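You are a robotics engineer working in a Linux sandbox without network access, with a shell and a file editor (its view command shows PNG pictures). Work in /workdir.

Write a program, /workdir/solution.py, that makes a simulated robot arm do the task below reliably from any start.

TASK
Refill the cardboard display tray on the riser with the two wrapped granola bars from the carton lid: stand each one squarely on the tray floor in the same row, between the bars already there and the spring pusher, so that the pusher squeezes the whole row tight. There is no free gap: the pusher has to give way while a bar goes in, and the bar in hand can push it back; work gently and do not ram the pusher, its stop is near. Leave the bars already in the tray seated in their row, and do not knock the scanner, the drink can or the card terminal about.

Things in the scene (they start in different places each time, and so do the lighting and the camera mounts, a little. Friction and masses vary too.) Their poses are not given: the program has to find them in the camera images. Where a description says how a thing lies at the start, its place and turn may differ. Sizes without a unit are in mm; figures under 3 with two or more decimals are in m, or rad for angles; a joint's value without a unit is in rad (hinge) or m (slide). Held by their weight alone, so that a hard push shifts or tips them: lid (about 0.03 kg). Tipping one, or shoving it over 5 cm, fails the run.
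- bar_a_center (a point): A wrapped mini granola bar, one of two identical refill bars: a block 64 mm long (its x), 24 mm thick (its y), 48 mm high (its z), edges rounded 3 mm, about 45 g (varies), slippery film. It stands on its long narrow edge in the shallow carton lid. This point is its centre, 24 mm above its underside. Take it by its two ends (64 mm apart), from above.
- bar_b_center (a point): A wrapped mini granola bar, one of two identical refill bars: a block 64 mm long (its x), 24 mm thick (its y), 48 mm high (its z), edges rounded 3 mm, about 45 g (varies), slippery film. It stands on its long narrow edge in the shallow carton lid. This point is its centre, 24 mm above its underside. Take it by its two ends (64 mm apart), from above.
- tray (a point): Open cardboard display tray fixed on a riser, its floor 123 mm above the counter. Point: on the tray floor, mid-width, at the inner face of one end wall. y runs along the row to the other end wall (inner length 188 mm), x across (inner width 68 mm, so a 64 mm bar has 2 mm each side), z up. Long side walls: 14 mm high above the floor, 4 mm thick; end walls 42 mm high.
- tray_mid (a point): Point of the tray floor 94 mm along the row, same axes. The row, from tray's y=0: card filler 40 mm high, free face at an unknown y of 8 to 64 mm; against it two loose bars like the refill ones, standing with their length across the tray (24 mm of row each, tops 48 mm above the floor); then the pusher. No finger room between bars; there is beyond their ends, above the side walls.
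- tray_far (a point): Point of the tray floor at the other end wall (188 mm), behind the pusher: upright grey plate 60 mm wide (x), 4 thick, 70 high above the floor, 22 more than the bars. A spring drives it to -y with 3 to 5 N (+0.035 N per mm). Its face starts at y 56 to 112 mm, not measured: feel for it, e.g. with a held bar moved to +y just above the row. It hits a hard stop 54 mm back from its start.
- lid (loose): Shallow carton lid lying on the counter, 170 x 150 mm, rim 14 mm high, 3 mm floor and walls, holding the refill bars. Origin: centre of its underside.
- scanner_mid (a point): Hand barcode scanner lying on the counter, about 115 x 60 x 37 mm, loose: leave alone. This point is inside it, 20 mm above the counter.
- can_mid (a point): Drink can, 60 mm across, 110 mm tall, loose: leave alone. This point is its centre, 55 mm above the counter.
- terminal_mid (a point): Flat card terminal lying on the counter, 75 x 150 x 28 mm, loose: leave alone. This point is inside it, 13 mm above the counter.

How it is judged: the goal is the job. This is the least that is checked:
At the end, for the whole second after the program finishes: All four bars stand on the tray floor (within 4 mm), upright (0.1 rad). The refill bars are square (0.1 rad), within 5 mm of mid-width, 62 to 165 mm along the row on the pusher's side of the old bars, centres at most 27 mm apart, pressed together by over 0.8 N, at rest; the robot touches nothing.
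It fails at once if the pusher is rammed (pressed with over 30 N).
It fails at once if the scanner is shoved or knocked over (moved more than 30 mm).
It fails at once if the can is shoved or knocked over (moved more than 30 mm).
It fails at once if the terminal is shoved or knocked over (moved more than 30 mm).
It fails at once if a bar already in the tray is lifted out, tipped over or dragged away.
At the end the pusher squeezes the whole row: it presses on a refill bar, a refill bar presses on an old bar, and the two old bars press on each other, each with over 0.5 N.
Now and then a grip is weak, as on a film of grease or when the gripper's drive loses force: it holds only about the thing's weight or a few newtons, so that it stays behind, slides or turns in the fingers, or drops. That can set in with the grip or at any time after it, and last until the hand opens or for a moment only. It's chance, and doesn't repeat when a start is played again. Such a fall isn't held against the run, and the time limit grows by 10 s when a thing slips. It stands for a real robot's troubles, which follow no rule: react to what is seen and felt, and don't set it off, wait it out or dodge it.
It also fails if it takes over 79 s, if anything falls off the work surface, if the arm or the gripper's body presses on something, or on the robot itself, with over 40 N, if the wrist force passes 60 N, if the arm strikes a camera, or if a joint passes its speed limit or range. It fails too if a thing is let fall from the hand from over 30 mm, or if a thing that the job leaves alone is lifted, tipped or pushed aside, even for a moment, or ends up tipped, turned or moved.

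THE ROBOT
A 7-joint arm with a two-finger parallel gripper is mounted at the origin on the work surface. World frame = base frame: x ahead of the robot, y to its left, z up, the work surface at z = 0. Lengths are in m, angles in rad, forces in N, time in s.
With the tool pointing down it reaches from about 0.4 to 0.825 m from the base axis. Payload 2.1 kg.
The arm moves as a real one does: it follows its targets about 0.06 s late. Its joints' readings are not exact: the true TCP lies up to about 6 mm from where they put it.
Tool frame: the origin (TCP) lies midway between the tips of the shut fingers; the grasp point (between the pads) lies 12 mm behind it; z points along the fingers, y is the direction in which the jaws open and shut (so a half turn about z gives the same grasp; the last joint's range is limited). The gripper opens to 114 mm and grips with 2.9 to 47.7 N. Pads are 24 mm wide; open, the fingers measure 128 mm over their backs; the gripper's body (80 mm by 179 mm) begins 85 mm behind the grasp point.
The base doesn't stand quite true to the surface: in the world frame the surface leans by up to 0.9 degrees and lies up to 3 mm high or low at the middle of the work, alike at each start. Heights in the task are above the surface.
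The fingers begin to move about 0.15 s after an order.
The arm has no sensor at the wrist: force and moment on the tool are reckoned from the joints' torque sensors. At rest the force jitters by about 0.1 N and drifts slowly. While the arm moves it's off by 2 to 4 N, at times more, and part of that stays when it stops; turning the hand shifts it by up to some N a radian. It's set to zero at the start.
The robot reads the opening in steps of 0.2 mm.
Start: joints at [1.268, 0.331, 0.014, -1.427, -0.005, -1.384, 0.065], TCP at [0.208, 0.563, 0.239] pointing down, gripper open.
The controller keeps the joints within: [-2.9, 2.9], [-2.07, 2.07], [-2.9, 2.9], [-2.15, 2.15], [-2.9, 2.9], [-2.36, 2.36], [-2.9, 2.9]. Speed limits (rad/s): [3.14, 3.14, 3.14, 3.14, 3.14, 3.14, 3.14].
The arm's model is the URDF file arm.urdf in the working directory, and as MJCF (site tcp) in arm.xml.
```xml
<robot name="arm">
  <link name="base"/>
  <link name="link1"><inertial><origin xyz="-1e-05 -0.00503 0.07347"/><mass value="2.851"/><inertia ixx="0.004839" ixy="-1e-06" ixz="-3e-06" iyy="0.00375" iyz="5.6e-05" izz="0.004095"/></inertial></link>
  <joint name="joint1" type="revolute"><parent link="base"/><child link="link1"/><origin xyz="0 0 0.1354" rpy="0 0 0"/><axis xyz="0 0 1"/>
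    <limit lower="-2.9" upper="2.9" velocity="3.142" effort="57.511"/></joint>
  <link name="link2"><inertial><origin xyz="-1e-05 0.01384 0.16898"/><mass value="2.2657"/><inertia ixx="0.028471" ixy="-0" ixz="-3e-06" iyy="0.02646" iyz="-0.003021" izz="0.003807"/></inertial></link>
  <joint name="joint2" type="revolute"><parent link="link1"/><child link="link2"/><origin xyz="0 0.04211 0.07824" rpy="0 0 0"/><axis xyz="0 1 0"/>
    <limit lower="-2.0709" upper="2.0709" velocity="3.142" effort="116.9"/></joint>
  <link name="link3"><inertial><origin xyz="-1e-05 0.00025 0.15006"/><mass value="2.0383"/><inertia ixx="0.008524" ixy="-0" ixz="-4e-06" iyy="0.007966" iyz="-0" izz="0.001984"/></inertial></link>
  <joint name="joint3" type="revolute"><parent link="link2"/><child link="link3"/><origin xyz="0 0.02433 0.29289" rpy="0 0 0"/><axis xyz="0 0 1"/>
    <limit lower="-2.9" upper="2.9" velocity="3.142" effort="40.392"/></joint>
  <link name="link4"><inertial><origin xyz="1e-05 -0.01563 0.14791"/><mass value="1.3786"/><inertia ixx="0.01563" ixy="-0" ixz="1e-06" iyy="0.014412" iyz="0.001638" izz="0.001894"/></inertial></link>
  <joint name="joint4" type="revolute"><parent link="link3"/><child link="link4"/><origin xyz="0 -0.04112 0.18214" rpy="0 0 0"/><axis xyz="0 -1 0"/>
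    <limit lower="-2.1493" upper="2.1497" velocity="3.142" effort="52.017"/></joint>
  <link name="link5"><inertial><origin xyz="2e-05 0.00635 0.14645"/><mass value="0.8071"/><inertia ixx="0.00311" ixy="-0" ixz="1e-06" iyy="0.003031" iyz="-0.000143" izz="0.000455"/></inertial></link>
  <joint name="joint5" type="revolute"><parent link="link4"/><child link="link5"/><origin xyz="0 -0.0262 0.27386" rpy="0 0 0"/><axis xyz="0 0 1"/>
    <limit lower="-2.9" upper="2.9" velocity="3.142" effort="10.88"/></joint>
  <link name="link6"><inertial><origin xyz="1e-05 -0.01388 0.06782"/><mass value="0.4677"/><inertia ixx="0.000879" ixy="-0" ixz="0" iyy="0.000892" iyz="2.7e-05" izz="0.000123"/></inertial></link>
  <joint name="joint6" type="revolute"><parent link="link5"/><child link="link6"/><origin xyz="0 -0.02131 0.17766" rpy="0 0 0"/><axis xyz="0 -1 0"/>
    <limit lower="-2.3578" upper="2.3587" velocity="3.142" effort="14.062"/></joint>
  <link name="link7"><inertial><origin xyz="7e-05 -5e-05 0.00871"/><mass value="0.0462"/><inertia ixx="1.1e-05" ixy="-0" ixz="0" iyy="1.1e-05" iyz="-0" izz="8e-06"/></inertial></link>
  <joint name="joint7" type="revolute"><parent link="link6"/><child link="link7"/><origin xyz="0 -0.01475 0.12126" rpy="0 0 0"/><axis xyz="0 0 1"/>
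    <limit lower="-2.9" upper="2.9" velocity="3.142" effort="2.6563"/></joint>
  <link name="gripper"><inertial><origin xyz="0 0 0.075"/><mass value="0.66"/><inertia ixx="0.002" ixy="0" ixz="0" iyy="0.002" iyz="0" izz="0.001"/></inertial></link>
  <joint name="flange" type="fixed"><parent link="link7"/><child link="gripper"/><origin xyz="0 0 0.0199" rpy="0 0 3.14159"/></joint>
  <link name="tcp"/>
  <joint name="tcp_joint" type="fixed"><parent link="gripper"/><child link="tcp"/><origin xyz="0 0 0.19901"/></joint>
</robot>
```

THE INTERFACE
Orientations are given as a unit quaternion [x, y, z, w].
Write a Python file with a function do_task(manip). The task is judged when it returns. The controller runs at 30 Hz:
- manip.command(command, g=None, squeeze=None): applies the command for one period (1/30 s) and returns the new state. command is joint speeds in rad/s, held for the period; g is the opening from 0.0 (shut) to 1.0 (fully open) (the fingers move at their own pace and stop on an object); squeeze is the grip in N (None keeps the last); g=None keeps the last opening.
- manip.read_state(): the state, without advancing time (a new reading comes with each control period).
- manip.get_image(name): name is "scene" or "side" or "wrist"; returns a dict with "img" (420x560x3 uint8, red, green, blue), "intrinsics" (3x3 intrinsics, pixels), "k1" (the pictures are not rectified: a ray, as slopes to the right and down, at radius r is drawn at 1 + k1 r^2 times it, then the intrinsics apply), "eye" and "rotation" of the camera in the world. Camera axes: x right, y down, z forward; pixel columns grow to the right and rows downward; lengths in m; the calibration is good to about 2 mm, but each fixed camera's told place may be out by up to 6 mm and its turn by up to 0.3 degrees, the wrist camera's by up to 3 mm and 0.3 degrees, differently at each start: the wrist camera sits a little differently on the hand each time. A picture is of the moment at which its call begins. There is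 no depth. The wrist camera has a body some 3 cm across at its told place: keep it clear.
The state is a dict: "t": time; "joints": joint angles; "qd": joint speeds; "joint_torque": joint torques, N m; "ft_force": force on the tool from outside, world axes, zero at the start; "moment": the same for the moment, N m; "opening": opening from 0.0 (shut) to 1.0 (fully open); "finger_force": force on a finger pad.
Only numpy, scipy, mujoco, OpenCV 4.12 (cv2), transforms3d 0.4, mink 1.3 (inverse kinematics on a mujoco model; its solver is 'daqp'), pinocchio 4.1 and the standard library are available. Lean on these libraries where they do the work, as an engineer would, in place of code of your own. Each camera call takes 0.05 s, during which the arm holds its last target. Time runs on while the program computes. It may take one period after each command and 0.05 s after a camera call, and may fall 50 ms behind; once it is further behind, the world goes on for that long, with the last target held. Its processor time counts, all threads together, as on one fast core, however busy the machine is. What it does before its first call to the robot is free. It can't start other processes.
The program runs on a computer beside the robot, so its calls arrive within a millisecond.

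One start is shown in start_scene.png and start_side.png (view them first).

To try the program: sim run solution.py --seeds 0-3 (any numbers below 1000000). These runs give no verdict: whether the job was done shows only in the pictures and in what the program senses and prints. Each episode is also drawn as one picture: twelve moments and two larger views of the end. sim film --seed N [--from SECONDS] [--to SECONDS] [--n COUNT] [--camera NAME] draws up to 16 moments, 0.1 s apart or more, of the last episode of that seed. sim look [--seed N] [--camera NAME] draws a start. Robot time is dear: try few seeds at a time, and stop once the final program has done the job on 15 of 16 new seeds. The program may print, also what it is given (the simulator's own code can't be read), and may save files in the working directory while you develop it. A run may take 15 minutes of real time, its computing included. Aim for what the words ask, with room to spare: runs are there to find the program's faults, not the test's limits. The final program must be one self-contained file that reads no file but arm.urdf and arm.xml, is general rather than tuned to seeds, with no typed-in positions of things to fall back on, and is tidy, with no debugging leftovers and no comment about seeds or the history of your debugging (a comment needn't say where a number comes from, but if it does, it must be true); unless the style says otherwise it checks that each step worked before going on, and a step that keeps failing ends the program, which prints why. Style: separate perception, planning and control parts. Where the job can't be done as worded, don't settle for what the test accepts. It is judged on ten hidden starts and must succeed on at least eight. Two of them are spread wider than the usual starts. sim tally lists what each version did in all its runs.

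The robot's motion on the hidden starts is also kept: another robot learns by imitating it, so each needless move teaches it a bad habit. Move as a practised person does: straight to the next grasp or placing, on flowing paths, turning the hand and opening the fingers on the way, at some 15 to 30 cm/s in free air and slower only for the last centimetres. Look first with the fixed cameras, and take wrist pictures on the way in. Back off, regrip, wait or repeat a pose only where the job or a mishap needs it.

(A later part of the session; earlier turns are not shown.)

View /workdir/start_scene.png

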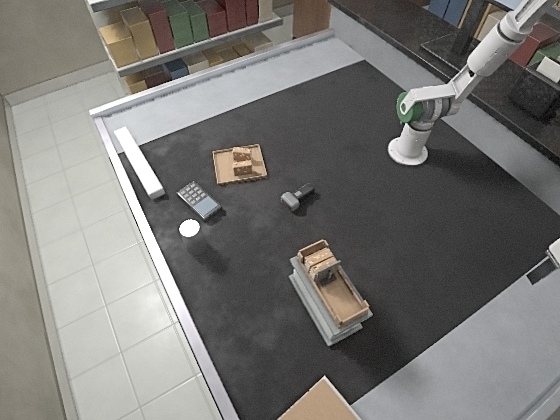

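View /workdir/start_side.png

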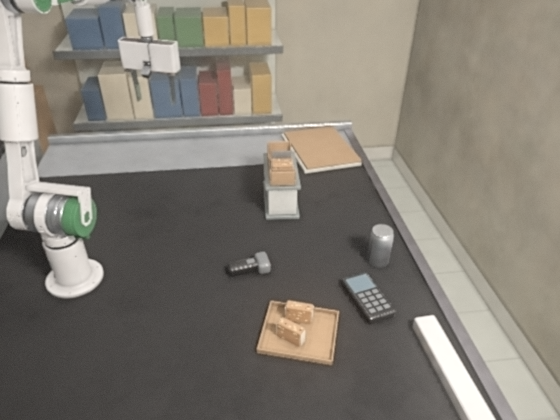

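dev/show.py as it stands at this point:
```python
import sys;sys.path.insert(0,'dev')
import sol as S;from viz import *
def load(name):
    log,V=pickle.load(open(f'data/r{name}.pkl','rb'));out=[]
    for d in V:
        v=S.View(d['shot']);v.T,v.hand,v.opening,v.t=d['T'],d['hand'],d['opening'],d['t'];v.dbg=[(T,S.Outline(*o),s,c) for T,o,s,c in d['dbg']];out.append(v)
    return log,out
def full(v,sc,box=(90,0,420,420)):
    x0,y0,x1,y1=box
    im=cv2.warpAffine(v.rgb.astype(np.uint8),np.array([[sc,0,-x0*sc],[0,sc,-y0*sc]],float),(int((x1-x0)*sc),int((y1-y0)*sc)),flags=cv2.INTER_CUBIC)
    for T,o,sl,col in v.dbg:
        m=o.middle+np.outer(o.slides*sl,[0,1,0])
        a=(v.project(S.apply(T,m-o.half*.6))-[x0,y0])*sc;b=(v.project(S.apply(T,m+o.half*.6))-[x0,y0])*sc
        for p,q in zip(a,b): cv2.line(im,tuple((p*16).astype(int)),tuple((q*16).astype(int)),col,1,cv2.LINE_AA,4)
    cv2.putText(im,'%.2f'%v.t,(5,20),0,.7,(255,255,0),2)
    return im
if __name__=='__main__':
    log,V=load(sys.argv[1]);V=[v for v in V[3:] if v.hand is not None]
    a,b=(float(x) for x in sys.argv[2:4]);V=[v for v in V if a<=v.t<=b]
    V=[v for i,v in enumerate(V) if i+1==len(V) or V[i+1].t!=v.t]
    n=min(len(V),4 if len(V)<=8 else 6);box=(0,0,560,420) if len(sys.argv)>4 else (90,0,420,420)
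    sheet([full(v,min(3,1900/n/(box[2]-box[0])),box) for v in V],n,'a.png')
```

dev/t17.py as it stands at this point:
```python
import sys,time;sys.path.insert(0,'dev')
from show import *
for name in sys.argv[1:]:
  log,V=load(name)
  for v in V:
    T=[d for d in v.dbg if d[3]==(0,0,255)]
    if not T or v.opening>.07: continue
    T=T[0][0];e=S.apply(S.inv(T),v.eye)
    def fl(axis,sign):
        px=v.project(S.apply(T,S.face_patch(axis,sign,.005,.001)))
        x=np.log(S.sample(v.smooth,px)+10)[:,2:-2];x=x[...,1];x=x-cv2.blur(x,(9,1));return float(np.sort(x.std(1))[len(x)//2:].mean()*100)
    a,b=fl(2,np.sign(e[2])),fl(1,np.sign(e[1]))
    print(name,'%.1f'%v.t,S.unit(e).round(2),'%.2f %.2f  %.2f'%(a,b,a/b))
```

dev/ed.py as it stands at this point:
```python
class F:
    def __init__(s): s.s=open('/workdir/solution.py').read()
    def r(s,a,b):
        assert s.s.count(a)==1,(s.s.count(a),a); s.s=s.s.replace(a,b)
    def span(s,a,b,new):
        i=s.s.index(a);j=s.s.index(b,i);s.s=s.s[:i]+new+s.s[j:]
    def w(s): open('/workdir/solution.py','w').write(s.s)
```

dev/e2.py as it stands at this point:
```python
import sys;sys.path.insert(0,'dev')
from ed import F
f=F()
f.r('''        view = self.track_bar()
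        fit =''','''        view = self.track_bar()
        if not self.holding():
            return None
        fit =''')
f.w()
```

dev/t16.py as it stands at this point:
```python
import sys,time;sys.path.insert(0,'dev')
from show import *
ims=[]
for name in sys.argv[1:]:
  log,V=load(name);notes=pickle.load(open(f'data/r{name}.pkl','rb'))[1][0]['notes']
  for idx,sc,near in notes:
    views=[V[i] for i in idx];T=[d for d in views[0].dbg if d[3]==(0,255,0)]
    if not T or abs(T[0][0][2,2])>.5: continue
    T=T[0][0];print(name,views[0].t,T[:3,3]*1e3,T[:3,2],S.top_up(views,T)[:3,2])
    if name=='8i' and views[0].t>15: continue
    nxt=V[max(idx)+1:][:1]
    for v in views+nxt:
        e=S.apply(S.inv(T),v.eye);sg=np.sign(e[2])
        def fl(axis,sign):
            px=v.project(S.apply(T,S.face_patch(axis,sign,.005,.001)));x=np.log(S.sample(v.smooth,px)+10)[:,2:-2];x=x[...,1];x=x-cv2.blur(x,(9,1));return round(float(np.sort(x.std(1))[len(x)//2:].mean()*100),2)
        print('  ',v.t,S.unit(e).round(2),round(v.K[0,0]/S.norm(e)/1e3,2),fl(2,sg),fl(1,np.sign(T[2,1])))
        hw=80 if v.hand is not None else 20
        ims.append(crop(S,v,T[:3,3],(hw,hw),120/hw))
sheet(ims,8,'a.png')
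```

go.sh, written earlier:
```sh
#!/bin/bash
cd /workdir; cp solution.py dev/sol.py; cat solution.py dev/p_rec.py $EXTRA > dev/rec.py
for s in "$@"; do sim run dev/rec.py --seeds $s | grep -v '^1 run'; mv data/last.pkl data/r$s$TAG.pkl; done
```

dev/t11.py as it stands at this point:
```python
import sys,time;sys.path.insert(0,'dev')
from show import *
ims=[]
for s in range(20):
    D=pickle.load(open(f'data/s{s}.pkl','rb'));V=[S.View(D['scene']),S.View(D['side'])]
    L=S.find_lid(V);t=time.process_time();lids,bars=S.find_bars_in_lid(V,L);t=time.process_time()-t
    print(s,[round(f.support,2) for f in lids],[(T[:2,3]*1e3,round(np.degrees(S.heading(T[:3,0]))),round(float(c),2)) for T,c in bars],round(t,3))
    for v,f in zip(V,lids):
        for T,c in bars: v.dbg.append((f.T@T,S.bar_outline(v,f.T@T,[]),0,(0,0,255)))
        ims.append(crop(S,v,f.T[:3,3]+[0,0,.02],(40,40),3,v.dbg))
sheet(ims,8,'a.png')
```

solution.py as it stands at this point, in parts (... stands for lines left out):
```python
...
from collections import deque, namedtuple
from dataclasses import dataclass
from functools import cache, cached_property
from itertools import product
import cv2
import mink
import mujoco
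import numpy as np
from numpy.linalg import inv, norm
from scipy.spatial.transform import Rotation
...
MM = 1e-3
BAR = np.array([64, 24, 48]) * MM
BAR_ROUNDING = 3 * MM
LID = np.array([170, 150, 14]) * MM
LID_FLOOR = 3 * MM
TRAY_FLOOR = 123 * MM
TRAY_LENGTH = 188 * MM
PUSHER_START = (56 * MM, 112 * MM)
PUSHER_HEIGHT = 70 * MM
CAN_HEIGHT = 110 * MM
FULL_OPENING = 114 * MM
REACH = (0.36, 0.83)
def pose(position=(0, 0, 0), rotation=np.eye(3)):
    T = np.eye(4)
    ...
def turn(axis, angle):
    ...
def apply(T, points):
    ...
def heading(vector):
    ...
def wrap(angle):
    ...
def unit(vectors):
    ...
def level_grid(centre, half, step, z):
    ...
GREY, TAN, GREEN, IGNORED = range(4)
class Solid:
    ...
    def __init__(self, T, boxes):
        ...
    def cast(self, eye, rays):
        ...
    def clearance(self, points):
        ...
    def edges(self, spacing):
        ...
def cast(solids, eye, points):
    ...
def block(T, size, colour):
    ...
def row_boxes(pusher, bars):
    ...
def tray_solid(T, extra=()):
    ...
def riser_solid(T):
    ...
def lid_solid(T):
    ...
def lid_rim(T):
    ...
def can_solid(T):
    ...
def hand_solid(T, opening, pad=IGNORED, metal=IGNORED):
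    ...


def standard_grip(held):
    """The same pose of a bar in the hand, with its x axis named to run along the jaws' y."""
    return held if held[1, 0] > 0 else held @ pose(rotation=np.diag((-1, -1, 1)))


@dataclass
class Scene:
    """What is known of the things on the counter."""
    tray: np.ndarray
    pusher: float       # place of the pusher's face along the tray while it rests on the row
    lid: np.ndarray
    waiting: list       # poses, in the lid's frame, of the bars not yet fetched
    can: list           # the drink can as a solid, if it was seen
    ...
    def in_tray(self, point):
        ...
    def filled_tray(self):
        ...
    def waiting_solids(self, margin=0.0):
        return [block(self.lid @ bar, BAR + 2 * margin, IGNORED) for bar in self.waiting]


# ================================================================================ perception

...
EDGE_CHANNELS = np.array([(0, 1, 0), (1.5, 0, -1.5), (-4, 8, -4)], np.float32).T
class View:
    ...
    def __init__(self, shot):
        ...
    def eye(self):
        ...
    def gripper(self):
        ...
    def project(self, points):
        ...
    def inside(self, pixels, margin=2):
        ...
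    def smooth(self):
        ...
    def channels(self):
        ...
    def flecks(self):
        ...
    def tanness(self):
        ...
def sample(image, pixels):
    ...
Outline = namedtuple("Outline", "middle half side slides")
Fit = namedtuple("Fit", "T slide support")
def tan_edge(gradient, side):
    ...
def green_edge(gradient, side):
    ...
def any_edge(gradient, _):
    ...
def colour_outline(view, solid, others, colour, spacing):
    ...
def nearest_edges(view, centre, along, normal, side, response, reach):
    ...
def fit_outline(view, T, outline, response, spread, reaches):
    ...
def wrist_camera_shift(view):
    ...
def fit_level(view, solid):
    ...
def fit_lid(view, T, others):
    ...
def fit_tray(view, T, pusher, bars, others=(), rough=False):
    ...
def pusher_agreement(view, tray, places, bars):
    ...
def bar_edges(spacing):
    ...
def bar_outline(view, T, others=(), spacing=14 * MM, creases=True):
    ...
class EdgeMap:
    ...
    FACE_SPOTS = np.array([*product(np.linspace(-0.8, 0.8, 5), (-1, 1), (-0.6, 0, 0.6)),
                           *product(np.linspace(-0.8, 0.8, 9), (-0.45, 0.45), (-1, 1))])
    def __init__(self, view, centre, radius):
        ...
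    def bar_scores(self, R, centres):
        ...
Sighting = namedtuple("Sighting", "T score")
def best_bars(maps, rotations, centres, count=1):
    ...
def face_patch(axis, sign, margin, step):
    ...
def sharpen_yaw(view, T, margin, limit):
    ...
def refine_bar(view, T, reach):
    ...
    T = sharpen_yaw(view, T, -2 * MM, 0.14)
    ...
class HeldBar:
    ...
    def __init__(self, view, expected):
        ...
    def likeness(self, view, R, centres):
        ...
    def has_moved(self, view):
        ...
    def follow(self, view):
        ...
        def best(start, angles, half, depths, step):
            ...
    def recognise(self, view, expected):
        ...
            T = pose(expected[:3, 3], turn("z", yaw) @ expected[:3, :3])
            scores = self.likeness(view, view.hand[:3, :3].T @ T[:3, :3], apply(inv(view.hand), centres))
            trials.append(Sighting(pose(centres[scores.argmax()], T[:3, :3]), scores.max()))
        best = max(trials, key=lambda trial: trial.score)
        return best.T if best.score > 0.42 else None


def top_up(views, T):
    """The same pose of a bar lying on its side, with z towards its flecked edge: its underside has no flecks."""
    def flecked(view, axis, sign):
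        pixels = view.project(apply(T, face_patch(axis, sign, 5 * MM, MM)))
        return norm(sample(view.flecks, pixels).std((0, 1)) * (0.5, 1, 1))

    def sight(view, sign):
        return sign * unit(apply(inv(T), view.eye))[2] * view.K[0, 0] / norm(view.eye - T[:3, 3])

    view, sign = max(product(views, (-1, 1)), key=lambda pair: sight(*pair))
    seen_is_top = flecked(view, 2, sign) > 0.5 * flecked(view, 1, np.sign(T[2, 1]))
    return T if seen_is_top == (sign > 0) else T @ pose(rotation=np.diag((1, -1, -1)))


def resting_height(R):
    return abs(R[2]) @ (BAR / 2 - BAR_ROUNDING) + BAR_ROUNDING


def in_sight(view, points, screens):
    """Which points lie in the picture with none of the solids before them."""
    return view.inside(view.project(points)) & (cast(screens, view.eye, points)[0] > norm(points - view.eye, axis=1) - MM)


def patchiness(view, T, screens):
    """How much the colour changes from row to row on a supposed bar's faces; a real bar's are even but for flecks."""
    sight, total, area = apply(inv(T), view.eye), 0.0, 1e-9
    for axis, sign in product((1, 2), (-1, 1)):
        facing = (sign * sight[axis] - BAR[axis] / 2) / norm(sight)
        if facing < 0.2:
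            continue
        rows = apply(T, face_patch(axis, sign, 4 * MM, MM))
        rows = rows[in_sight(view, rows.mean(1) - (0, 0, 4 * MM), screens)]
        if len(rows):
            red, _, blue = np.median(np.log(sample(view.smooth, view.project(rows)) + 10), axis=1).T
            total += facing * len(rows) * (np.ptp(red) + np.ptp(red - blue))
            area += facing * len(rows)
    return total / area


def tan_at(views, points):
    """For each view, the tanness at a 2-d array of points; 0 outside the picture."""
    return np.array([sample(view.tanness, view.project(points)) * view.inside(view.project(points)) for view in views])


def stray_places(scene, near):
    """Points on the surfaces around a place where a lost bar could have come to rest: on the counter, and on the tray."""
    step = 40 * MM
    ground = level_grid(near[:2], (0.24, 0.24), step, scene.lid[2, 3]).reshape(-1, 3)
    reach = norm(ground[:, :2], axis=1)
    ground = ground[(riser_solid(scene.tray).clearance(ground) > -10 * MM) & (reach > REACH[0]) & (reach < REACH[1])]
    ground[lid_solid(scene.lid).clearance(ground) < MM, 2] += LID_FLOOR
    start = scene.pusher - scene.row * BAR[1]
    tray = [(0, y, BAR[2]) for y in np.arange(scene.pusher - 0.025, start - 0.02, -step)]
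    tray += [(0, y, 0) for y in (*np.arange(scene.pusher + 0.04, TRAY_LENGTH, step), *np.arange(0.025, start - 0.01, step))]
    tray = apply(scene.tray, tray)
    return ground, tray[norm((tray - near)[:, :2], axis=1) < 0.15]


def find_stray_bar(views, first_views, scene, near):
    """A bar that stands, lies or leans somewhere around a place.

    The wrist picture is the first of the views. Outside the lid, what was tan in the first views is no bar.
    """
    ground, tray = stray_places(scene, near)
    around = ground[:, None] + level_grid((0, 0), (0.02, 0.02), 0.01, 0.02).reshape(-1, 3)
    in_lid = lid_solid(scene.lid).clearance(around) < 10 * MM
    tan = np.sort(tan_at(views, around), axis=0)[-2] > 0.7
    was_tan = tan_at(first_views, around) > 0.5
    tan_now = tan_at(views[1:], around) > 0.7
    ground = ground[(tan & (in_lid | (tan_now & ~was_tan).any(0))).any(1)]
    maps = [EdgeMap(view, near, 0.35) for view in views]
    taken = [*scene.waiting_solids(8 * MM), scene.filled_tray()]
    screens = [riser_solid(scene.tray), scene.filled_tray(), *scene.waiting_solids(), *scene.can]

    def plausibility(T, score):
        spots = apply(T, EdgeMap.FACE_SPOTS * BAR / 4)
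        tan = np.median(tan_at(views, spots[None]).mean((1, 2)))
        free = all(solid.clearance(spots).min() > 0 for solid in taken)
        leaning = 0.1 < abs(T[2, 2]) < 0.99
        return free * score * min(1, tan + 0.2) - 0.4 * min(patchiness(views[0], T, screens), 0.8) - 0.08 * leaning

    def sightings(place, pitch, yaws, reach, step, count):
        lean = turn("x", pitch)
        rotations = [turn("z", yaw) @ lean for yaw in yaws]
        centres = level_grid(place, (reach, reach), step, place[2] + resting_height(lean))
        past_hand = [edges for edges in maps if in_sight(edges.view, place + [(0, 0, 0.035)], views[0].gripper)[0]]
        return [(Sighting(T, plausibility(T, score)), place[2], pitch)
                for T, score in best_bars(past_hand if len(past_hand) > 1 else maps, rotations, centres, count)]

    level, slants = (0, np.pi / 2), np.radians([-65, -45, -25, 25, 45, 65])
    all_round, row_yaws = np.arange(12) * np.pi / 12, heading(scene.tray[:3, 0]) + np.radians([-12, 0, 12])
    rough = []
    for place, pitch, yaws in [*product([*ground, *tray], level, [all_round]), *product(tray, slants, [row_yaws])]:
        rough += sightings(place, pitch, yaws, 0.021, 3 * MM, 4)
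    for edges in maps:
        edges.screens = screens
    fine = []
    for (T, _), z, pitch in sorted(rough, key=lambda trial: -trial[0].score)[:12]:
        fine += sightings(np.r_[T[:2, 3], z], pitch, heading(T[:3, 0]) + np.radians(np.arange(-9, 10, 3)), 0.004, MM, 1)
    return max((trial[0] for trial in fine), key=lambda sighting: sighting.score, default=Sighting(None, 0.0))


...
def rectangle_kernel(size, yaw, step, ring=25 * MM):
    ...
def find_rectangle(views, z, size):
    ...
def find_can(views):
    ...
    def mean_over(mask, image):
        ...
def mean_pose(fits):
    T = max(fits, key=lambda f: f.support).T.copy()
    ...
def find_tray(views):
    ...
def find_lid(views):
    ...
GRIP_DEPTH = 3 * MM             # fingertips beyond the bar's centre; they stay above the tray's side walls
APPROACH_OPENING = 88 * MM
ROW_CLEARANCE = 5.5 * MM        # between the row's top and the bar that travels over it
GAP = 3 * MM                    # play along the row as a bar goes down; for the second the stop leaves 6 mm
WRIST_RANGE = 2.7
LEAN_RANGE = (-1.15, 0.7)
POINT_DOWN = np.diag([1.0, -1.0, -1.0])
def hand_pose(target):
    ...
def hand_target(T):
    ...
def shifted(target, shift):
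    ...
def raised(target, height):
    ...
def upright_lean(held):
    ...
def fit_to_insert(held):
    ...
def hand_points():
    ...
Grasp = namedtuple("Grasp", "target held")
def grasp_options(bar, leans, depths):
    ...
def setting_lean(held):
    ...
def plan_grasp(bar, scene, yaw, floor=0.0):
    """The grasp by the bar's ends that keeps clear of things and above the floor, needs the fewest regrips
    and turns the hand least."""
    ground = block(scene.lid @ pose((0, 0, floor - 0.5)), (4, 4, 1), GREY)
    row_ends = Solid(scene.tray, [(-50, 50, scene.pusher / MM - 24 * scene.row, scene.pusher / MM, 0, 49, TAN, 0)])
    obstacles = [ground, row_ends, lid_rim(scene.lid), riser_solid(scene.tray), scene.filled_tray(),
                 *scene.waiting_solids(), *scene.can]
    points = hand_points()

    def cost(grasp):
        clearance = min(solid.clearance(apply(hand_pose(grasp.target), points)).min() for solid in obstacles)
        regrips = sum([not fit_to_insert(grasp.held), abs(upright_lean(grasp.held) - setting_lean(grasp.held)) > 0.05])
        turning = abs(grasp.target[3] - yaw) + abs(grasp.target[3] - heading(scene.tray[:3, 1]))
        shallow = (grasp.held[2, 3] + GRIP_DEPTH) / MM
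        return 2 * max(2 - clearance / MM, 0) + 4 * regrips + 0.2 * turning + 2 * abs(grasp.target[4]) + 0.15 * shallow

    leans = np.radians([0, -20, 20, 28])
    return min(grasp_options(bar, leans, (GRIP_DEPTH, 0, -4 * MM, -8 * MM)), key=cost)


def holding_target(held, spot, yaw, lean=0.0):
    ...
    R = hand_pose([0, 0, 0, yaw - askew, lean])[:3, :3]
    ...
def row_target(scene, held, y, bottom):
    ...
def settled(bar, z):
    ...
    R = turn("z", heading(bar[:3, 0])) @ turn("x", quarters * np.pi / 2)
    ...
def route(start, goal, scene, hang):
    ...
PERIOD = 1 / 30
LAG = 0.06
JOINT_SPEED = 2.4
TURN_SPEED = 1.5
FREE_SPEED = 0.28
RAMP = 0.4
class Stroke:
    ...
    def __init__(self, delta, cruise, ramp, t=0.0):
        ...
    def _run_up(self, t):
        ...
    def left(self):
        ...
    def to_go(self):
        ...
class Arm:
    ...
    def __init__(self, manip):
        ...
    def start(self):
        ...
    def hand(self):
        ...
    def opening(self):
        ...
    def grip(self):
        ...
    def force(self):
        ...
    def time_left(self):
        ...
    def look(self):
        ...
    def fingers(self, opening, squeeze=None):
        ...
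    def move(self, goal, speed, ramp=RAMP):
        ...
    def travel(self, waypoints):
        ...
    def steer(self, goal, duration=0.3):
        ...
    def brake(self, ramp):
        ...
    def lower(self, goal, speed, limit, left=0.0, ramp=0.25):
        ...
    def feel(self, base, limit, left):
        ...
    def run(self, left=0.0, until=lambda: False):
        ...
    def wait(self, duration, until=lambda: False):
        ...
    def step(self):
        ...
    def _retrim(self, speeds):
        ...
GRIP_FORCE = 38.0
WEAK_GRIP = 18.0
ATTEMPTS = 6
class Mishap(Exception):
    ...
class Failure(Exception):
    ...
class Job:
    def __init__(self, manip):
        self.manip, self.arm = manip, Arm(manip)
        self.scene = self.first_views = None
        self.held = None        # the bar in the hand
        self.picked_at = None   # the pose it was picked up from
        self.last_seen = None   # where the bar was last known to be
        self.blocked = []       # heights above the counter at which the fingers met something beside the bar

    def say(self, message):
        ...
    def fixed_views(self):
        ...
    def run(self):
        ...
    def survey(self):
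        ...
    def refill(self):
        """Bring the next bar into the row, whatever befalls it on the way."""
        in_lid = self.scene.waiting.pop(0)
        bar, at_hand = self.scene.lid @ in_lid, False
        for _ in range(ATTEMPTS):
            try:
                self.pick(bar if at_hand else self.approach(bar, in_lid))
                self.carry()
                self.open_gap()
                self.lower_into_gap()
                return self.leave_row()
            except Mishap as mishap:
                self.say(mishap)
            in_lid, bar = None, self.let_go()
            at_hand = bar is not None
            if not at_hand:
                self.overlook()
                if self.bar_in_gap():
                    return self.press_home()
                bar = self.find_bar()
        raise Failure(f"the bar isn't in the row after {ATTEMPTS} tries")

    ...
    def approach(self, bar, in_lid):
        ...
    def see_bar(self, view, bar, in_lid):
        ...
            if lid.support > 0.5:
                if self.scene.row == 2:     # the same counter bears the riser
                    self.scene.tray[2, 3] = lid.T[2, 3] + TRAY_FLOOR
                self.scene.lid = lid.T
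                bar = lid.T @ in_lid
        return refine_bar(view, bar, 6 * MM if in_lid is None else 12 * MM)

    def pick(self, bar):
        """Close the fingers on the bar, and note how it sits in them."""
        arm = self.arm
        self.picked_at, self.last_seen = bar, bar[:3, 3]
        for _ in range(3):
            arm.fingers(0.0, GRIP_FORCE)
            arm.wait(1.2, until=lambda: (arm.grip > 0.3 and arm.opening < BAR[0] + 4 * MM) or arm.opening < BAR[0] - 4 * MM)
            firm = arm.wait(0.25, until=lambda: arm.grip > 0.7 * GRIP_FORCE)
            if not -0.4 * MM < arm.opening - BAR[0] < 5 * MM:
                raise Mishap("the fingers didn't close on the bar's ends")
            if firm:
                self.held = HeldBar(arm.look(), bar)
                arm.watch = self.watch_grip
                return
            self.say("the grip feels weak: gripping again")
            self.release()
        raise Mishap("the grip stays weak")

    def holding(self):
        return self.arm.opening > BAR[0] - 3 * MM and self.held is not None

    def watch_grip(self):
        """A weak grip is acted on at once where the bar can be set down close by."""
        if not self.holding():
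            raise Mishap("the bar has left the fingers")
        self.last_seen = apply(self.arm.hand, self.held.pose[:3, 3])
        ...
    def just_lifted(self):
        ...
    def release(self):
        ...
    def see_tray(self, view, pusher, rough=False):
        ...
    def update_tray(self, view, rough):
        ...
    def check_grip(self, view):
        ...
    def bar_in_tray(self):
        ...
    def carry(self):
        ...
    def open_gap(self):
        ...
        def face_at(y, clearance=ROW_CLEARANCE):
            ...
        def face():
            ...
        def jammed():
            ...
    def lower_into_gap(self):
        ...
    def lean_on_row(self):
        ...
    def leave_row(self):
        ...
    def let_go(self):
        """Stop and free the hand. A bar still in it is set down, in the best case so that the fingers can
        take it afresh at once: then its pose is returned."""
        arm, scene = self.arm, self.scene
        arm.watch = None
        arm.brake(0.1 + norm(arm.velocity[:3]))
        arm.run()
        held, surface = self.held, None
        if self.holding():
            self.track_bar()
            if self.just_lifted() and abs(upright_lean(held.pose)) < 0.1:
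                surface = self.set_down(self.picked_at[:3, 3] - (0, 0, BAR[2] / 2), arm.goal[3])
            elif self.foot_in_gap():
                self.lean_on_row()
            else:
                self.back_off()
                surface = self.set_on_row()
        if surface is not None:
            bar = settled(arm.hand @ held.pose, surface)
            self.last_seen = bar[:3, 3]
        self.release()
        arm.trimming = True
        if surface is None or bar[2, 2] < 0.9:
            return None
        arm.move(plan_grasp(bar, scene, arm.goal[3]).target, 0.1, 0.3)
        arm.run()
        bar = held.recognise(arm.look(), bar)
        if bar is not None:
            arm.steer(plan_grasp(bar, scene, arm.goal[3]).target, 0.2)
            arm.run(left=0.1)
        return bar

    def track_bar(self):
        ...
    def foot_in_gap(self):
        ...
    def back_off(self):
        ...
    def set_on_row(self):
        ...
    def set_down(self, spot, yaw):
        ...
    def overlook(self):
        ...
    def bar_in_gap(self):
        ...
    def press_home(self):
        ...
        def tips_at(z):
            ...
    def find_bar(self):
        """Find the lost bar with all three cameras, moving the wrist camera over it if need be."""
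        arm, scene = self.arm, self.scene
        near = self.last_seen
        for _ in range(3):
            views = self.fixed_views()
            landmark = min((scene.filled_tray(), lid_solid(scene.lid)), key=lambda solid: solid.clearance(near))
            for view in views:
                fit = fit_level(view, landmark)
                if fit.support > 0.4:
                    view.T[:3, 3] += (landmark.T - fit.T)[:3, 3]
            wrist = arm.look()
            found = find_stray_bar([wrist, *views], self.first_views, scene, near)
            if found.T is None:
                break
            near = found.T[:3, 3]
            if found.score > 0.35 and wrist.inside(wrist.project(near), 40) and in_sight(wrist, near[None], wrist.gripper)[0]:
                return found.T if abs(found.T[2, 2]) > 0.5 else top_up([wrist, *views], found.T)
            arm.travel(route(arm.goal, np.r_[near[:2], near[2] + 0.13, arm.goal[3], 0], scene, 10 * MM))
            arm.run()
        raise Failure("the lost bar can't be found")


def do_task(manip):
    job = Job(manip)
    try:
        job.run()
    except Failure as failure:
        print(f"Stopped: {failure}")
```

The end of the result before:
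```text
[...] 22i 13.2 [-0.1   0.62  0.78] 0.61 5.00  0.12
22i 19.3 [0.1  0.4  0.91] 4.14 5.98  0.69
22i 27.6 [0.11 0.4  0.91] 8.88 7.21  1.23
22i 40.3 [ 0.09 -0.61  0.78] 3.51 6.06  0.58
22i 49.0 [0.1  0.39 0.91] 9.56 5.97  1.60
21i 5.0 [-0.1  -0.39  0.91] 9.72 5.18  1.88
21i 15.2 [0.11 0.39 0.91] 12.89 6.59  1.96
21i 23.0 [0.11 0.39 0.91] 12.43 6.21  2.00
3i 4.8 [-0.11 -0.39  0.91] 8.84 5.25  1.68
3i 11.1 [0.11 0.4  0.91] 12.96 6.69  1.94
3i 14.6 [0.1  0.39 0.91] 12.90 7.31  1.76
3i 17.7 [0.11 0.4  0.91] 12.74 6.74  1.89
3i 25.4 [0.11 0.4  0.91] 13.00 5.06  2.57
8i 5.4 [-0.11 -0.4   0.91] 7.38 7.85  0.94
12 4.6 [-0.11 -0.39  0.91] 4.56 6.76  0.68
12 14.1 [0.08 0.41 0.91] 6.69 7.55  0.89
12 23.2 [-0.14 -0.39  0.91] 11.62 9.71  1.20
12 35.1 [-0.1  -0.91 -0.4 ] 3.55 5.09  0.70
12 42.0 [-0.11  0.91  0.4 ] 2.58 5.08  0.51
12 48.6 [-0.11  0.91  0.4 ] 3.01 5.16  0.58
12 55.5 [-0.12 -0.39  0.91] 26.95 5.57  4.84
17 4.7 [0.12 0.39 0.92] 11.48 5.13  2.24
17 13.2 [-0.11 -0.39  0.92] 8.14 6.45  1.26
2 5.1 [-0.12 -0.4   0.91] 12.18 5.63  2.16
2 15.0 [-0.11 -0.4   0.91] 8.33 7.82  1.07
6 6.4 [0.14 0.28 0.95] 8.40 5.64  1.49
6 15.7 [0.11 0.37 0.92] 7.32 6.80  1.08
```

```bash
cd /workdir && cat > dev/t17.py <<'EOF'
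import sys,time;sys.path.insert(0,'dev')
from show import *
def fl(v,T,axis,sign):
    px=v.project(S.apply(T,S.face_patch(axis,sign,.005,.001)))
    x=cv2.blur(np.log(S.sample(v.smooth,px)+10),(1,3))[:,1:-1]
    d=np.diff(x,2,axis=1)
    return np.array([np.percentile(abs(c),95)*100 for c in (d[...,1],d[...,1]-d[...,0],2*d[...,1]-d[...,0]-d[...,2])])
for name in sys.argv[1:]:
  log,V=load(name)
  for v in V:
    T=[d for d in v.dbg if d[3]==(0,0,255)]
    if not T or v.opening>.07: continue
    T=T[0][0];e=S.apply(S.inv(T),v.eye)
    a,b=fl(v,T,2,np.sign(e[2])),fl(v,T,1,np.sign(e[1]))
    print(name,'%.1f'%v.t,S.unit(e).round(2),a.round(1),b.round(1),(a/b).round(2))
  notes=pickle.load(open(f'data/r{name}.pkl','rb'))[1][0].get('notes',[])
  for idx,sc,near in notes[:4]:
    views=[V[i] for i in idx];T=[d for d in views[0].dbg if d[3]==(0,255,0)]
    if not T or abs(T[0][0][2,2])>.5: continue
    T=T[0][0]
    for v in views:
        e=S.apply(S.inv(T),v.eye);a,b=fl(v,T,2,np.sign(e[2])),fl(v,T,1,np.sign(e[1]))
        print('    ',name,'%.1f'%v.t,S.unit(e).round(2),a.round(1),b.round(1),(a/b).round(2))
EOF
python dev/t17.py 22i 21i 3i 8i 12 17 2 6
```

```text
22i 5.0 [-0.11 -0.4   0.91] [24.5  4.5  3.5] [16.9  3.8  1.4] [1.45 1.19 2.56]
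22i 13.2 [-0.1   0.62  0.78] [1.3 0.4 0.6] [10.6  3.1  1.4] [0.12 0.11 0.47]
22i 19.3 [0.1  0.4  0.91] [4.1 0.7 0.8] [14.6  3.1  1.5] [0.28 0.21 0.49]
22i 27.6 [0.11 0.4  0.91] [20.4  3.7  3.1] [19.2  4.2  2.1] [1.06 0.87 1.5 ]
22i 40.3 [ 0.09 -0.61  0.78] [5.5 0.9 1.5] [15.1  4.6  2.6] [0.37 0.2  0.56]
22i 49.0 [0.1  0.39 0.91] [19.1  4.6  3.8] [16.3  3.5  1.6] [1.18 1.33 2.35]
     22i 8.2 [0.22 0.86 0.47] [7.8 1.2 1.1] [4.8 1.3 0.7] [1.64 0.95 1.61]
     22i 8.2 [0.25 0.78 0.57] [2.8 0.3 0.2] [2.8 0.3 0.2] [1.02 1.12 1.24]
     22i 8.2 [-0.62  0.69 -0.37] [3.1 0.5 0.3] [1.2 0.2 0.1] [2.57 2.27 2.17]
     22i 37.0 [ 0.07  0.94 -0.34] [16.2  2.1  1.1] [12.2  3.4  1.8] [1.33 0.63 0.65]
     22i 37.0 [ 0.39  0.86 -0.33] [6.5 0.6 0.2] [3.8 0.5 0.2] [1.72 1.24 0.97]
     22i 37.0 [-0.19  0.51  0.84] [1.6 0.6 0.3] [1.7 0.3 0.2] [0.95 1.93 1.55]
21i 5.0 [-0.1  -0.39  0.91] [16.2  4.1  2.7] [13.3  3.3  1.6] [1.22 1.23 1.77]
21i 15.2 [0.11 0.39 0.91] [28.6  4.7  3.1] [18.1  4.5  1.6] [1.58 1.05 1.93]
21i 23.0 [0.11 0.39 0.91] [25.9  4.1  3. ] [17.4  4.3  1.4] [1.49 0.96 2.13]
3i 4.8 [-0.11 -0.39  0.91] [18.5  4.5  3.2] [11.7  3.1  1.4] [1.58 1.46 2.29]
3i 11.1 [0.11 0.4  0.91] [23.8  5.   4. ] [17.2  3.7  1.6] [1.38 1.35 2.43]
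3i 14.6 [0.1  0.39 0.91] [23.   4.5  4.1] [16.   3.7  1.7] [1.44 1.23 2.45]
3i 17.7 [0.11 0.4  0.91] [21.3  4.6  3.6] [14.6  3.5  1.6] [1.46 1.29 2.31]
3i 25.4 [0.11 0.4  0.91] [19.8  5.   4. ] [14.3  3.4  1.6] [1.39 1.47 2.48]
     3i 30.9 [-0.34  0.92  0.21] [9.3 0.8 0.8] [3.8 0.9 0.6] [2.47 0.89 1.32]
     3i 30.9 [0.15 0.99 0.02] [8.9 0.4 0.8] [4.8 0.6 0.3] [1.84 0.65 2.75]
     3i 30.9 [-0.32  0.5   0.8 ] [2.5 0.3 0.3] [1.8 0.1 0.1] [1.41 2.98 2.23]
     3i 34.1 [-0.22  0.95 -0.2 ] [3.7 0.6 0.8] [3.8 0.7 0.6] [0.98 0.91 1.39]
     3i 34.1 [0.05 1.   0.02] [36.9  2.4  1.9] [1.3 0.3 0.2] [28.53  9.14  8.18]
     3i 34.1 [-0.33  0.49  0.81] [3.6 0.4 0.2] [0.1 0.1 0.1] [32.14  6.55  1.76]
8i 5.4 [-0.11 -0.4   0.91] [17.   8.4  6.1] [17.7  4.2  1.8] [0.96 2.02 3.33]
     8i 8.7 [-0.35  0.85 -0.4 ] [23.3  2.3  1.7] [39.4  4.2  7.7] [0.59 0.54 0.23]
     8i 8.7 [ 0.1   0.83 -0.55] [6.  0.7 0.3] [5.5 1.2 0.3] [1.09 0.53 0.9 ]
     8i 8.7 [-0.13  0.69  0.72] [3.  0.6 0.4] [1.6 0.4 0.3] [1.85 1.44 1.43]
     8i 10.7 [ 0.03  0.97 -0.24] [8.8 1.5 1.4] [8.5 2.7 1.4] [1.04 0.55 1.  ]
     8i 10.7 [ 0.1   0.83 -0.56] [10.6  1.1  0.4] [7.  1.1 0.4] [1.52 1.   1.22]
     8i 10.7 [-0.14  0.68  0.72] [3.4 0.6 0.4] [1.6 0.3 0.2] [2.09 1.83 1.48]
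     8i 14.9 [-0.05  0.97  0.25] [17.6  2.6  2.4] [7.4 2.5 1.4] [2.37 1.04 1.74]
     8i 14.9 [-0.07  0.83  0.55] [5.1 0.6 0.3] [13.6  1.3  0.3] [0.37 0.5  1.11]
     8i 14.9 [ 0.1   0.68 -0.72] [4.7 1.1 0.4] [1.9 0.3 0.2] [2.49 3.72 1.79]
     8i 19.0 [-0.06  0.97  0.25] [24.8  3.6  3.1] [7.  2.  1.1] [3.55 1.76 2.8 ]
     8i 19.0 [-0.07  0.83  0.55] [7.1 0.6 0.4] [16.6  1.6  0.4] [0.43 0.39 0.99]
     8i 19.0 [ 0.1   0.68 -0.72] [4.8 1.  0.4] [2.  0.4 0.3] [2.38 2.81 1.61]
12 4.6 [-0.11 -0.39  0.91] [10.6  7.5  7.1] [17.8  3.8  1.8] [0.6  2.   3.87]
12 14.1 [0.08 0.41 0.91] [15.6  2.2  2.7] [17.4  4.3  2.4] [0.89 0.51 1.15]
12 23.2 [-0.14 -0.39  0.91] [27.8  5.6  5.3] [19.2  4.5  4.3] [1.44 1.25 1.25]
12 35.1 [-0.1  -0.91 -0.4 ] [11.5  2.8  1.5] [12.3  4.2  2.8] [0.94 0.67 0.54]
12 42.0 [-0.11  0.91  0.4 ] [6.2 1.2 1.7] [11.6  3.8  2.5] [0.53 0.32 0.66]
12 48.6 [-0.11  0.91  0.4 ] [4.3 0.8 1.6] [12.7  3.8  2.6] [0.34 0.22 0.61]
12 55.5 [-0.12 -0.39  0.91] [80.6  4.4  6.4] [15.4  5.2  4.1] [5.24 0.86 1.56]
     12 31.9 [-0.08  0.95  0.29] [6.2 1.4 1. ] [8.6 6.  4.4] [0.72 0.23 0.23]
     12 31.9 [-0.24  0.88  0.42] [2.9 0.6 0.6] [3.6 0.6 0.3] [0.79 1.03 1.99]
     12 31.9 [-0.11  0.51 -0.85] [2.8 0.5 0.3] [1.8 0.4 0.2] [1.55 1.39 1.58]
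     12 38.9 [-0.07  0.96  0.28] [7.6 1.6 1.2] [9.  5.9 4.5] [0.85 0.27 0.28]
     12 38.9 [-0.24  0.88  0.4 ] [7.3 0.8 0.5] [3.8 0.5 0.3] [1.94 1.53 1.82]
     12 38.9 [-0.12  0.51 -0.85] [2.4 0.5 0.3] [1.9 0.4 0.2] [1.27 1.2  1.36]
     12 45.4 [-0.1   0.96  0.28] [3.7 0.6 0.7] [9.  5.7 4.4] [0.41 0.1  0.15]
     12 45.4 [-0.27  0.88  0.38] [6.8 0.7 0.5] [3.3 0.5 0.3] [2.04 1.27 1.72]
     12 45.4 [-0.04  0.51 -0.86] [2.6 0.5 0.3] [1.7 0.3 0.2] [1.51 1.55 1.19]
17 4.7 [0.12 0.39 0.92] [20.2  3.7  2.6] [14.7  2.9  1.1] [1.37 1.26 2.28]
17 13.2 [-0.11 -0.39  0.92] [19.2  4.1  3.2] [15.8  3.9  1.4] [1.21 1.05 2.29]
2 5.1 [-0.12 -0.4   0.91] [23.2  5.3  2.9] [16.4  4.1  1.2] [1.42 1.29 2.51]
2 15.0 [-0.11 -0.4   0.91] [19.2  7.   5.1] [19.7  4.5  1.7] [0.98 1.57 2.96]
6 6.4 [0.14 0.28 0.95] [21.9  3.9  3.1] [17.9  3.4  2.3] [1.23 1.12 1.32]
6 15.7 [0.11 0.37 0.92] [16.   3.5  3.1] [19.1  3.2  2.1] [0.84 1.09 1.49]
```

```bash
cd /workdir && cat > dev/e2.py <<'EOF'
import sys;sys.path.insert(0,'dev')
from ed import F
f=F()
f.span('def top_up','def resting_height','''def in_sight(view, points, screens):
    """Which points lie in the picture with none of the solids before them."""
    return view.inside(view.project(points)) & (cast(screens, view.eye, points)[0] > norm(points - view.eye, axis=1) - MM)


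def fleckiness(view, T, axis, sign):
    """How sharply the colour changes along one of a bar's long faces; shadows count for little."""
    pixels = view.project(apply(T, face_patch(axis, sign, 5 * MM, MM)))
    red, green, _ = cv2.split(cv2.blur(np.log(sample(view.smooth, pixels) + 10), (1, 3)))
    return np.percentile(norm(np.diff([0.2 * green, green - red], 2)[..., 1:-1], axis=0), 95) + 1e-6


def facing_narrow_face(view, T, screens):
    """How squarely a view sees a bar's top (positive) or underside (negative); 0 if that face is screened."""
    facing = unit(apply(inv(T), view.eye))[2]
    corners = np.array([*product((-0.02, 0.02), (-0.007, 0.007), [np.sign(facing) * BAR[2] / 2])])
    return facing * in_sight(view, apply(T, corners), screens).all()


def top_up(views, T, screens):
    """The same pose of a bar lying on its side, with z towards its top: its underside has no flecks."""
    votes = 0.0
    for view in views:
        facing = facing_narrow_face(view, T, screens)
        if abs(facing) > 0.2:
            ratio = fleckiness(view, T, 2, np.sign(facing)) / fleckiness(view, T, 1, np.sign(T[2, 1]))
            votes += facing * np.clip(np.log(ratio / 1.1), -1, 1)
    return T if votes > 0 else upside_down(T)


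def wrong_way_up(view, T, screens):
    """Whether a close picture shows the plain underside where the bar's top should be."""
    return facing_narrow_face(view, T, screens) > 0.5 and fleckiness(view, T, 2, 1) < 0.018


''')
i=f.s.rindex('def in_sight');j=f.s.index('def patchiness');f.s=f.s[:i]+f.s[j:]
f.r('''def resting_height(R):
    return abs(R[2]) @ (BAR / 2 - BAR_ROUNDING) + BAR_ROUNDING


''','')
f.r('''@dataclass
class Scene''','''def upside_down(bar):
    return bar @ pose(rotation=np.diag((1, -1, -1)))


def resting_height(R):
    """Height of the centre of a bar, turned by R, over the surface it touches."""
    return abs(R[2]) @ (BAR / 2 - BAR_ROUNDING) + BAR_ROUNDING


@dataclass
class Scene''')
f.r('''IGNORED) for bar in self.waiting]
''','''IGNORED) for bar in self.waiting]

    def solids(self):
        return [lid_rim(self.lid), riser_solid(self.tray), self.filled_tray(), *self.waiting_solids(), *self.can]
''')
f.r("    screens = [riser_solid(scene.tray), scene.filled_tray(), *scene.waiting_solids(), *scene.can]\n","    screens = scene.solids()\n")
f.r('''    obstacles = [ground, row_ends, lid_rim(scene.lid), riser_solid(scene.tray), scene.filled_tray(),
                 *scene.waiting_solids(), *scene.can]
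    points = hand_points()
''','''    obstacles, points = [ground, row_ends, *scene.solids()], hand_points()
''')
f.r('''        regrips = sum([not fit_to_insert(grasp.held), abs(upright_lean(grasp.held) - setting_lean(grasp.held)) > 0.05])
''','''        still_turned = abs(wrap(upright_lean(grasp.held) - setting_lean(grasp.held)))
        regrips = (not fit_to_insert(grasp.held)) + np.ceil((still_turned - 0.05) / (np.pi / 2))
''')
f.r('''        self.last_seen = None   #''','''        self.left_at = None     # the pose it should have come to when it was last let go
        self.last_seen = None   #''')
f.r('''                self.pick(bar if at_hand else self.approach(bar, in_lid))
''','''                self.pick(bar if at_hand else self.approach(bar, in_lid), disturbed=in_lid is None)
''')
f.r("    def pick(self, bar):","    def pick(self, bar, disturbed):")
f.r("self.picked_at, self.last_seen = bar, bar[:3, 3]\n","self.picked_at, self.left_at, self.last_seen = bar, None, bar[:3, 3]\n")
f.r('''                self.held = HeldBar(arm.look(), bar)
                arm.watch = self.watch_grip
                return
            self.say("the grip feels weak: gripping again")
            self.release()
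        raise Mishap("the grip stays weak")
''','''                break
            self.say("the grip feels weak: gripping again")
            self.release()
        else:
            raise Mishap("the grip stays weak")
        view = arm.look()
        held = HeldBar(view, bar)
        if disturbed and wrong_way_up(view, view.hand @ held.pose, self.scene.solids()):
            self.left_at = upside_down(bar)
            raise Mishap("the bar is the wrong way up")
        self.held, arm.watch = held, self.watch_grip
''')
f.r('''            bar = settled(arm.hand @ held.pose, surface)
''','''            bar = self.left_at = settled(arm.hand @ held.pose, surface)
''')
f.r("                return found.T if abs(found.T[2, 2]) > 0.5 else top_up([wrist, *views], found.T)","                return self.right_way_up(found.T, [wrist, *views])")
f.r('''        raise Failure("the lost bar can't be found")
''','''        raise Failure("the lost bar can't be found")

    def right_way_up(self, bar, views):
        """Tell a found bar's top from its underside: by how it was left if it is still there, else by its looks."""
        if self.left_at is not None and norm((bar - self.left_at)[:3, 3]) < 0.03:
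            agreement = bar[:3, 2] @ self.left_at[:3, 2]
            if abs(agreement) > 0.6:
                return bar if agreement > 0 else upside_down(bar)
        return bar if abs(bar[2, 2]) > 0.5 else top_up(views, bar, [*views[0].gripper, *self.scene.solids()])
''')
f.w()
EOF
python dev/e2.py && dev/go.sh; cat > dev/t16.py <<'EOF'
import sys,time;sys.path.insert(0,'dev')
from show import *
for name in sys.argv[1:]:
  log,V=load(name);notes=pickle.load(open(f'data/r{name}.pkl','rb'))[1][0]['notes']
  for idx,sc,near in notes[:4]:
    views=[V[i] for i in idx];scene=S.Scene(sc['tray'],float(sc['pusher']),sc['lid'],list(sc['waiting']),S.find_can(V[:2]),int(sc['row']))
    T=S.find_stray_bar(views,V[:2],scene,near).T
    if T is None or abs(T[2,2])>.5: continue
    scr=[*views[0].gripper,*scene.solids()];T=S.top_up(views,T,scr);o=[]
    for v in views:
        f=S.facing_narrow_face(v,T,scr);o.append((round(f,2),round(S.fleckiness(v,T,2,np.sign(f) or 1)/S.fleckiness(v,T,1,np.sign(T[2,1])),2)))
    print(name,views[0].t,T[:3,2].round(2),np.array(o).tolist(),S.plan_grasp(T,scene,1.5).target.round(3))
  for v in V:
    T=[d for d in v.dbg if d[3]==(0,0,255)]
    if not T or v.opening>.07: continue
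    print('  %.1f %.3f'%(v.t,S.fleckiness(v,T[0][0],2,1)),S.wrong_way_up(v,T[0][0],scene.solids()),end='')
  print()
for s in range(20):
    D=pickle.load(open(f'data/s{s}.pkl','rb'));V=[S.View(D['scene']),S.View(D['side'])]
    sc=S.Scene(*S.find_tray(V),*S.find_lid(V),S.find_can(V));o=[]
    sc.waiting.sort(key=lambda bar: S.norm((sc.lid @ bar - sc.tray)[:3, 3]))
    while sc.waiting:
        b=sc.lid@sc.waiting.pop(0);t=time.process_time();g=S.plan_grasp(b,sc,1.5);t=time.process_time()-t
        cl=min(x.clearance(S.apply(S.hand_pose(g.target),S.hand_points())).min() for x in sc.solids())
        o.append((round(g.target[4],2),round(g.held[2,3]*1e3),round(cl*1e3),round(t,3)))
    print(s,len(sc.can),np.array(o).tolist())
EOF
python dev/t16.py 22i 12 8i
```

```text
22i 8.25 [-0.87 -0.5  -0.  ] [[-0.47, 1.2400000095367432], [-0.57, 0.9800000190734863], [0.37, 2.6500000953674316]] [ 0.436 -0.064  0.007 -2.618  0.489]
22i 36.975 [ 0.1  -0.99  0.  ] [[-0.0, 0.15000000596046448], [-0.0, 1.25], [0.84, 1.6299999952316284]] [ 0.555  0.196  0.174 -1.466  0.489]
  5.0 0.064 False  13.2 0.004 True  19.3 0.010 True  27.6 0.053 False  40.3 0.013 False  49.0 0.057 False
12 31.925 [-0.21 -0.98 -0.  ] [[-0.28, 0.5299999713897705], [-0.4, 0.949999988079071], [0.86, 1.75]] [ 0.566  0.217  0.174 -1.78   0.489]
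12 38.9167 [-0.26 -0.97 -0.  ] [[-0.0, 0.27000001072883606], [-0.0, 0.9399999976158142], [0.85, 1.3899999856948853]] [ 0.567  0.233  0.174 -1.833  0.489]
12 45.425 [-0.21 -0.98 -0.  ] [[-0.0, 0.41999998688697815], [-0.0, 1.0299999713897705], [0.86, 1.7699999809265137]] [ 0.569  0.235  0.174 -1.78   0.489]
  4.6 0.077 False  14.1 0.037 False  23.2 0.077 False  35.1 0.047 False  42.0 0.016 False  48.6 0.011 False  55.5 0.162 False
8i 8.675 [-0.16 -0.99 -0.  ] [[-0.0, 1.4199999570846558], [-0.0, 0.800000011920929], [0.72, 1.6200000047683716]] [ 0.714 -0.067  0.006 -1.728  0.489]
8i 10.7083 [-0.1  -0.99  0.  ] [[-0.0, 0.550000011920929], [-0.0, 1.440000057220459], [0.72, 1.899999976158142]] [ 0.71  -0.062  0.012 -1.676  0.489]
8i 14.8917 [-0.1  -0.99 -0.  ] [[-0.0, 1.0199999809265137], [-0.0, 0.5199999809265137], [0.72, 2.9800000190734863]] [ 0.713 -0.063  0.009 -1.676  0.489]
8i 18.9583 [-0.1  -0.99 -0.  ] [[-0.0, 1.0700000524520874], [-0.0, 0.46000000834465027], [0.72, 2.9100000858306885]] [ 0.713 -0.063  0.009 -1.676  0.489]
  5.4 0.087 False
0 1 [[-0.0, -3.0, 19.0, 0.022], [-0.0, -3.0, 19.0, 0.019]]
1 1 [[-0.0, -3.0, 13.0, 0.022], [-0.0, -3.0, 14.0, 0.02]]
2 1 [[-0.0, -3.0, 14.0, 0.022], [-0.0, -3.0, 14.0, 0.011]]
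3 1 [[-0.0, -3.0, 13.0, 0.022], [-0.0, -3.0, 16.0, 0.019]]
4 1 [[-0.0, -3.0, 16.0, 0.022], [-0.0, -3.0, 14.0, 0.019]]
5 1 [[-0.0, -3.0, 21.0, 0.021], [-0.0, -3.0, 27.0, 0.019]]
6 1 [[-0.0, -3.0, 21.0, 0.022], [-0.0, -3.0, 21.0, 0.02]]
7 1 [[-0.0, -3.0, 16.0, 0.022], [-0.0, -3.0, 10.0, 0.02]]
8 1 [[-0.0, -3.0, 18.0, 0.022], [-0.0, -3.0, 16.0, 0.02]]
9 1 [[-0.0, -3.0, 12.0, 0.022], [-0.0, -3.0, 11.0, 0.02]]
10 1 [[-0.0, -3.0, 18.0, 0.023], [-0.0, -3.0, 21.0, 0.02]]
11 1 [[-0.0, -3.0, 18.0, 0.022], [-0.0, -3.0, 23.0, 0.02]]
12 1 [[-0.0, -3.0, 10.0, 0.022], [-0.0, -3.0, 16.0, 0.02]]
13 1 [[-0.0, -3.0, 13.0, 0.022], [-0.0, -3.0, 19.0, 0.02]]
14 1 [[-0.0, -3.0, 16.0, 0.022], [-0.0, -3.0, 26.0, 0.026]]
15 1 [[-0.0, -3.0, 14.0, 0.025], [-0.0, -3.0, 29.0, 0.021]]
16 1 [[-0.0, -3.0, 10.0, 0.023], [-0.0, -3.0, 16.0, 0.021]]
17 1 [[-0.0, -3.0, 10.0, 0.022], [-0.0, -3.0, 10.0, 0.02]]
18 1 [[-0.0, -3.0, 12.0, 0.023], [-0.0, -3.0, 18.0, 0.02]]
19 1 [[-0.0, -3.0, 17.0, 0.022], [-0.0, -3.0, 18.0, 0.02]]
```

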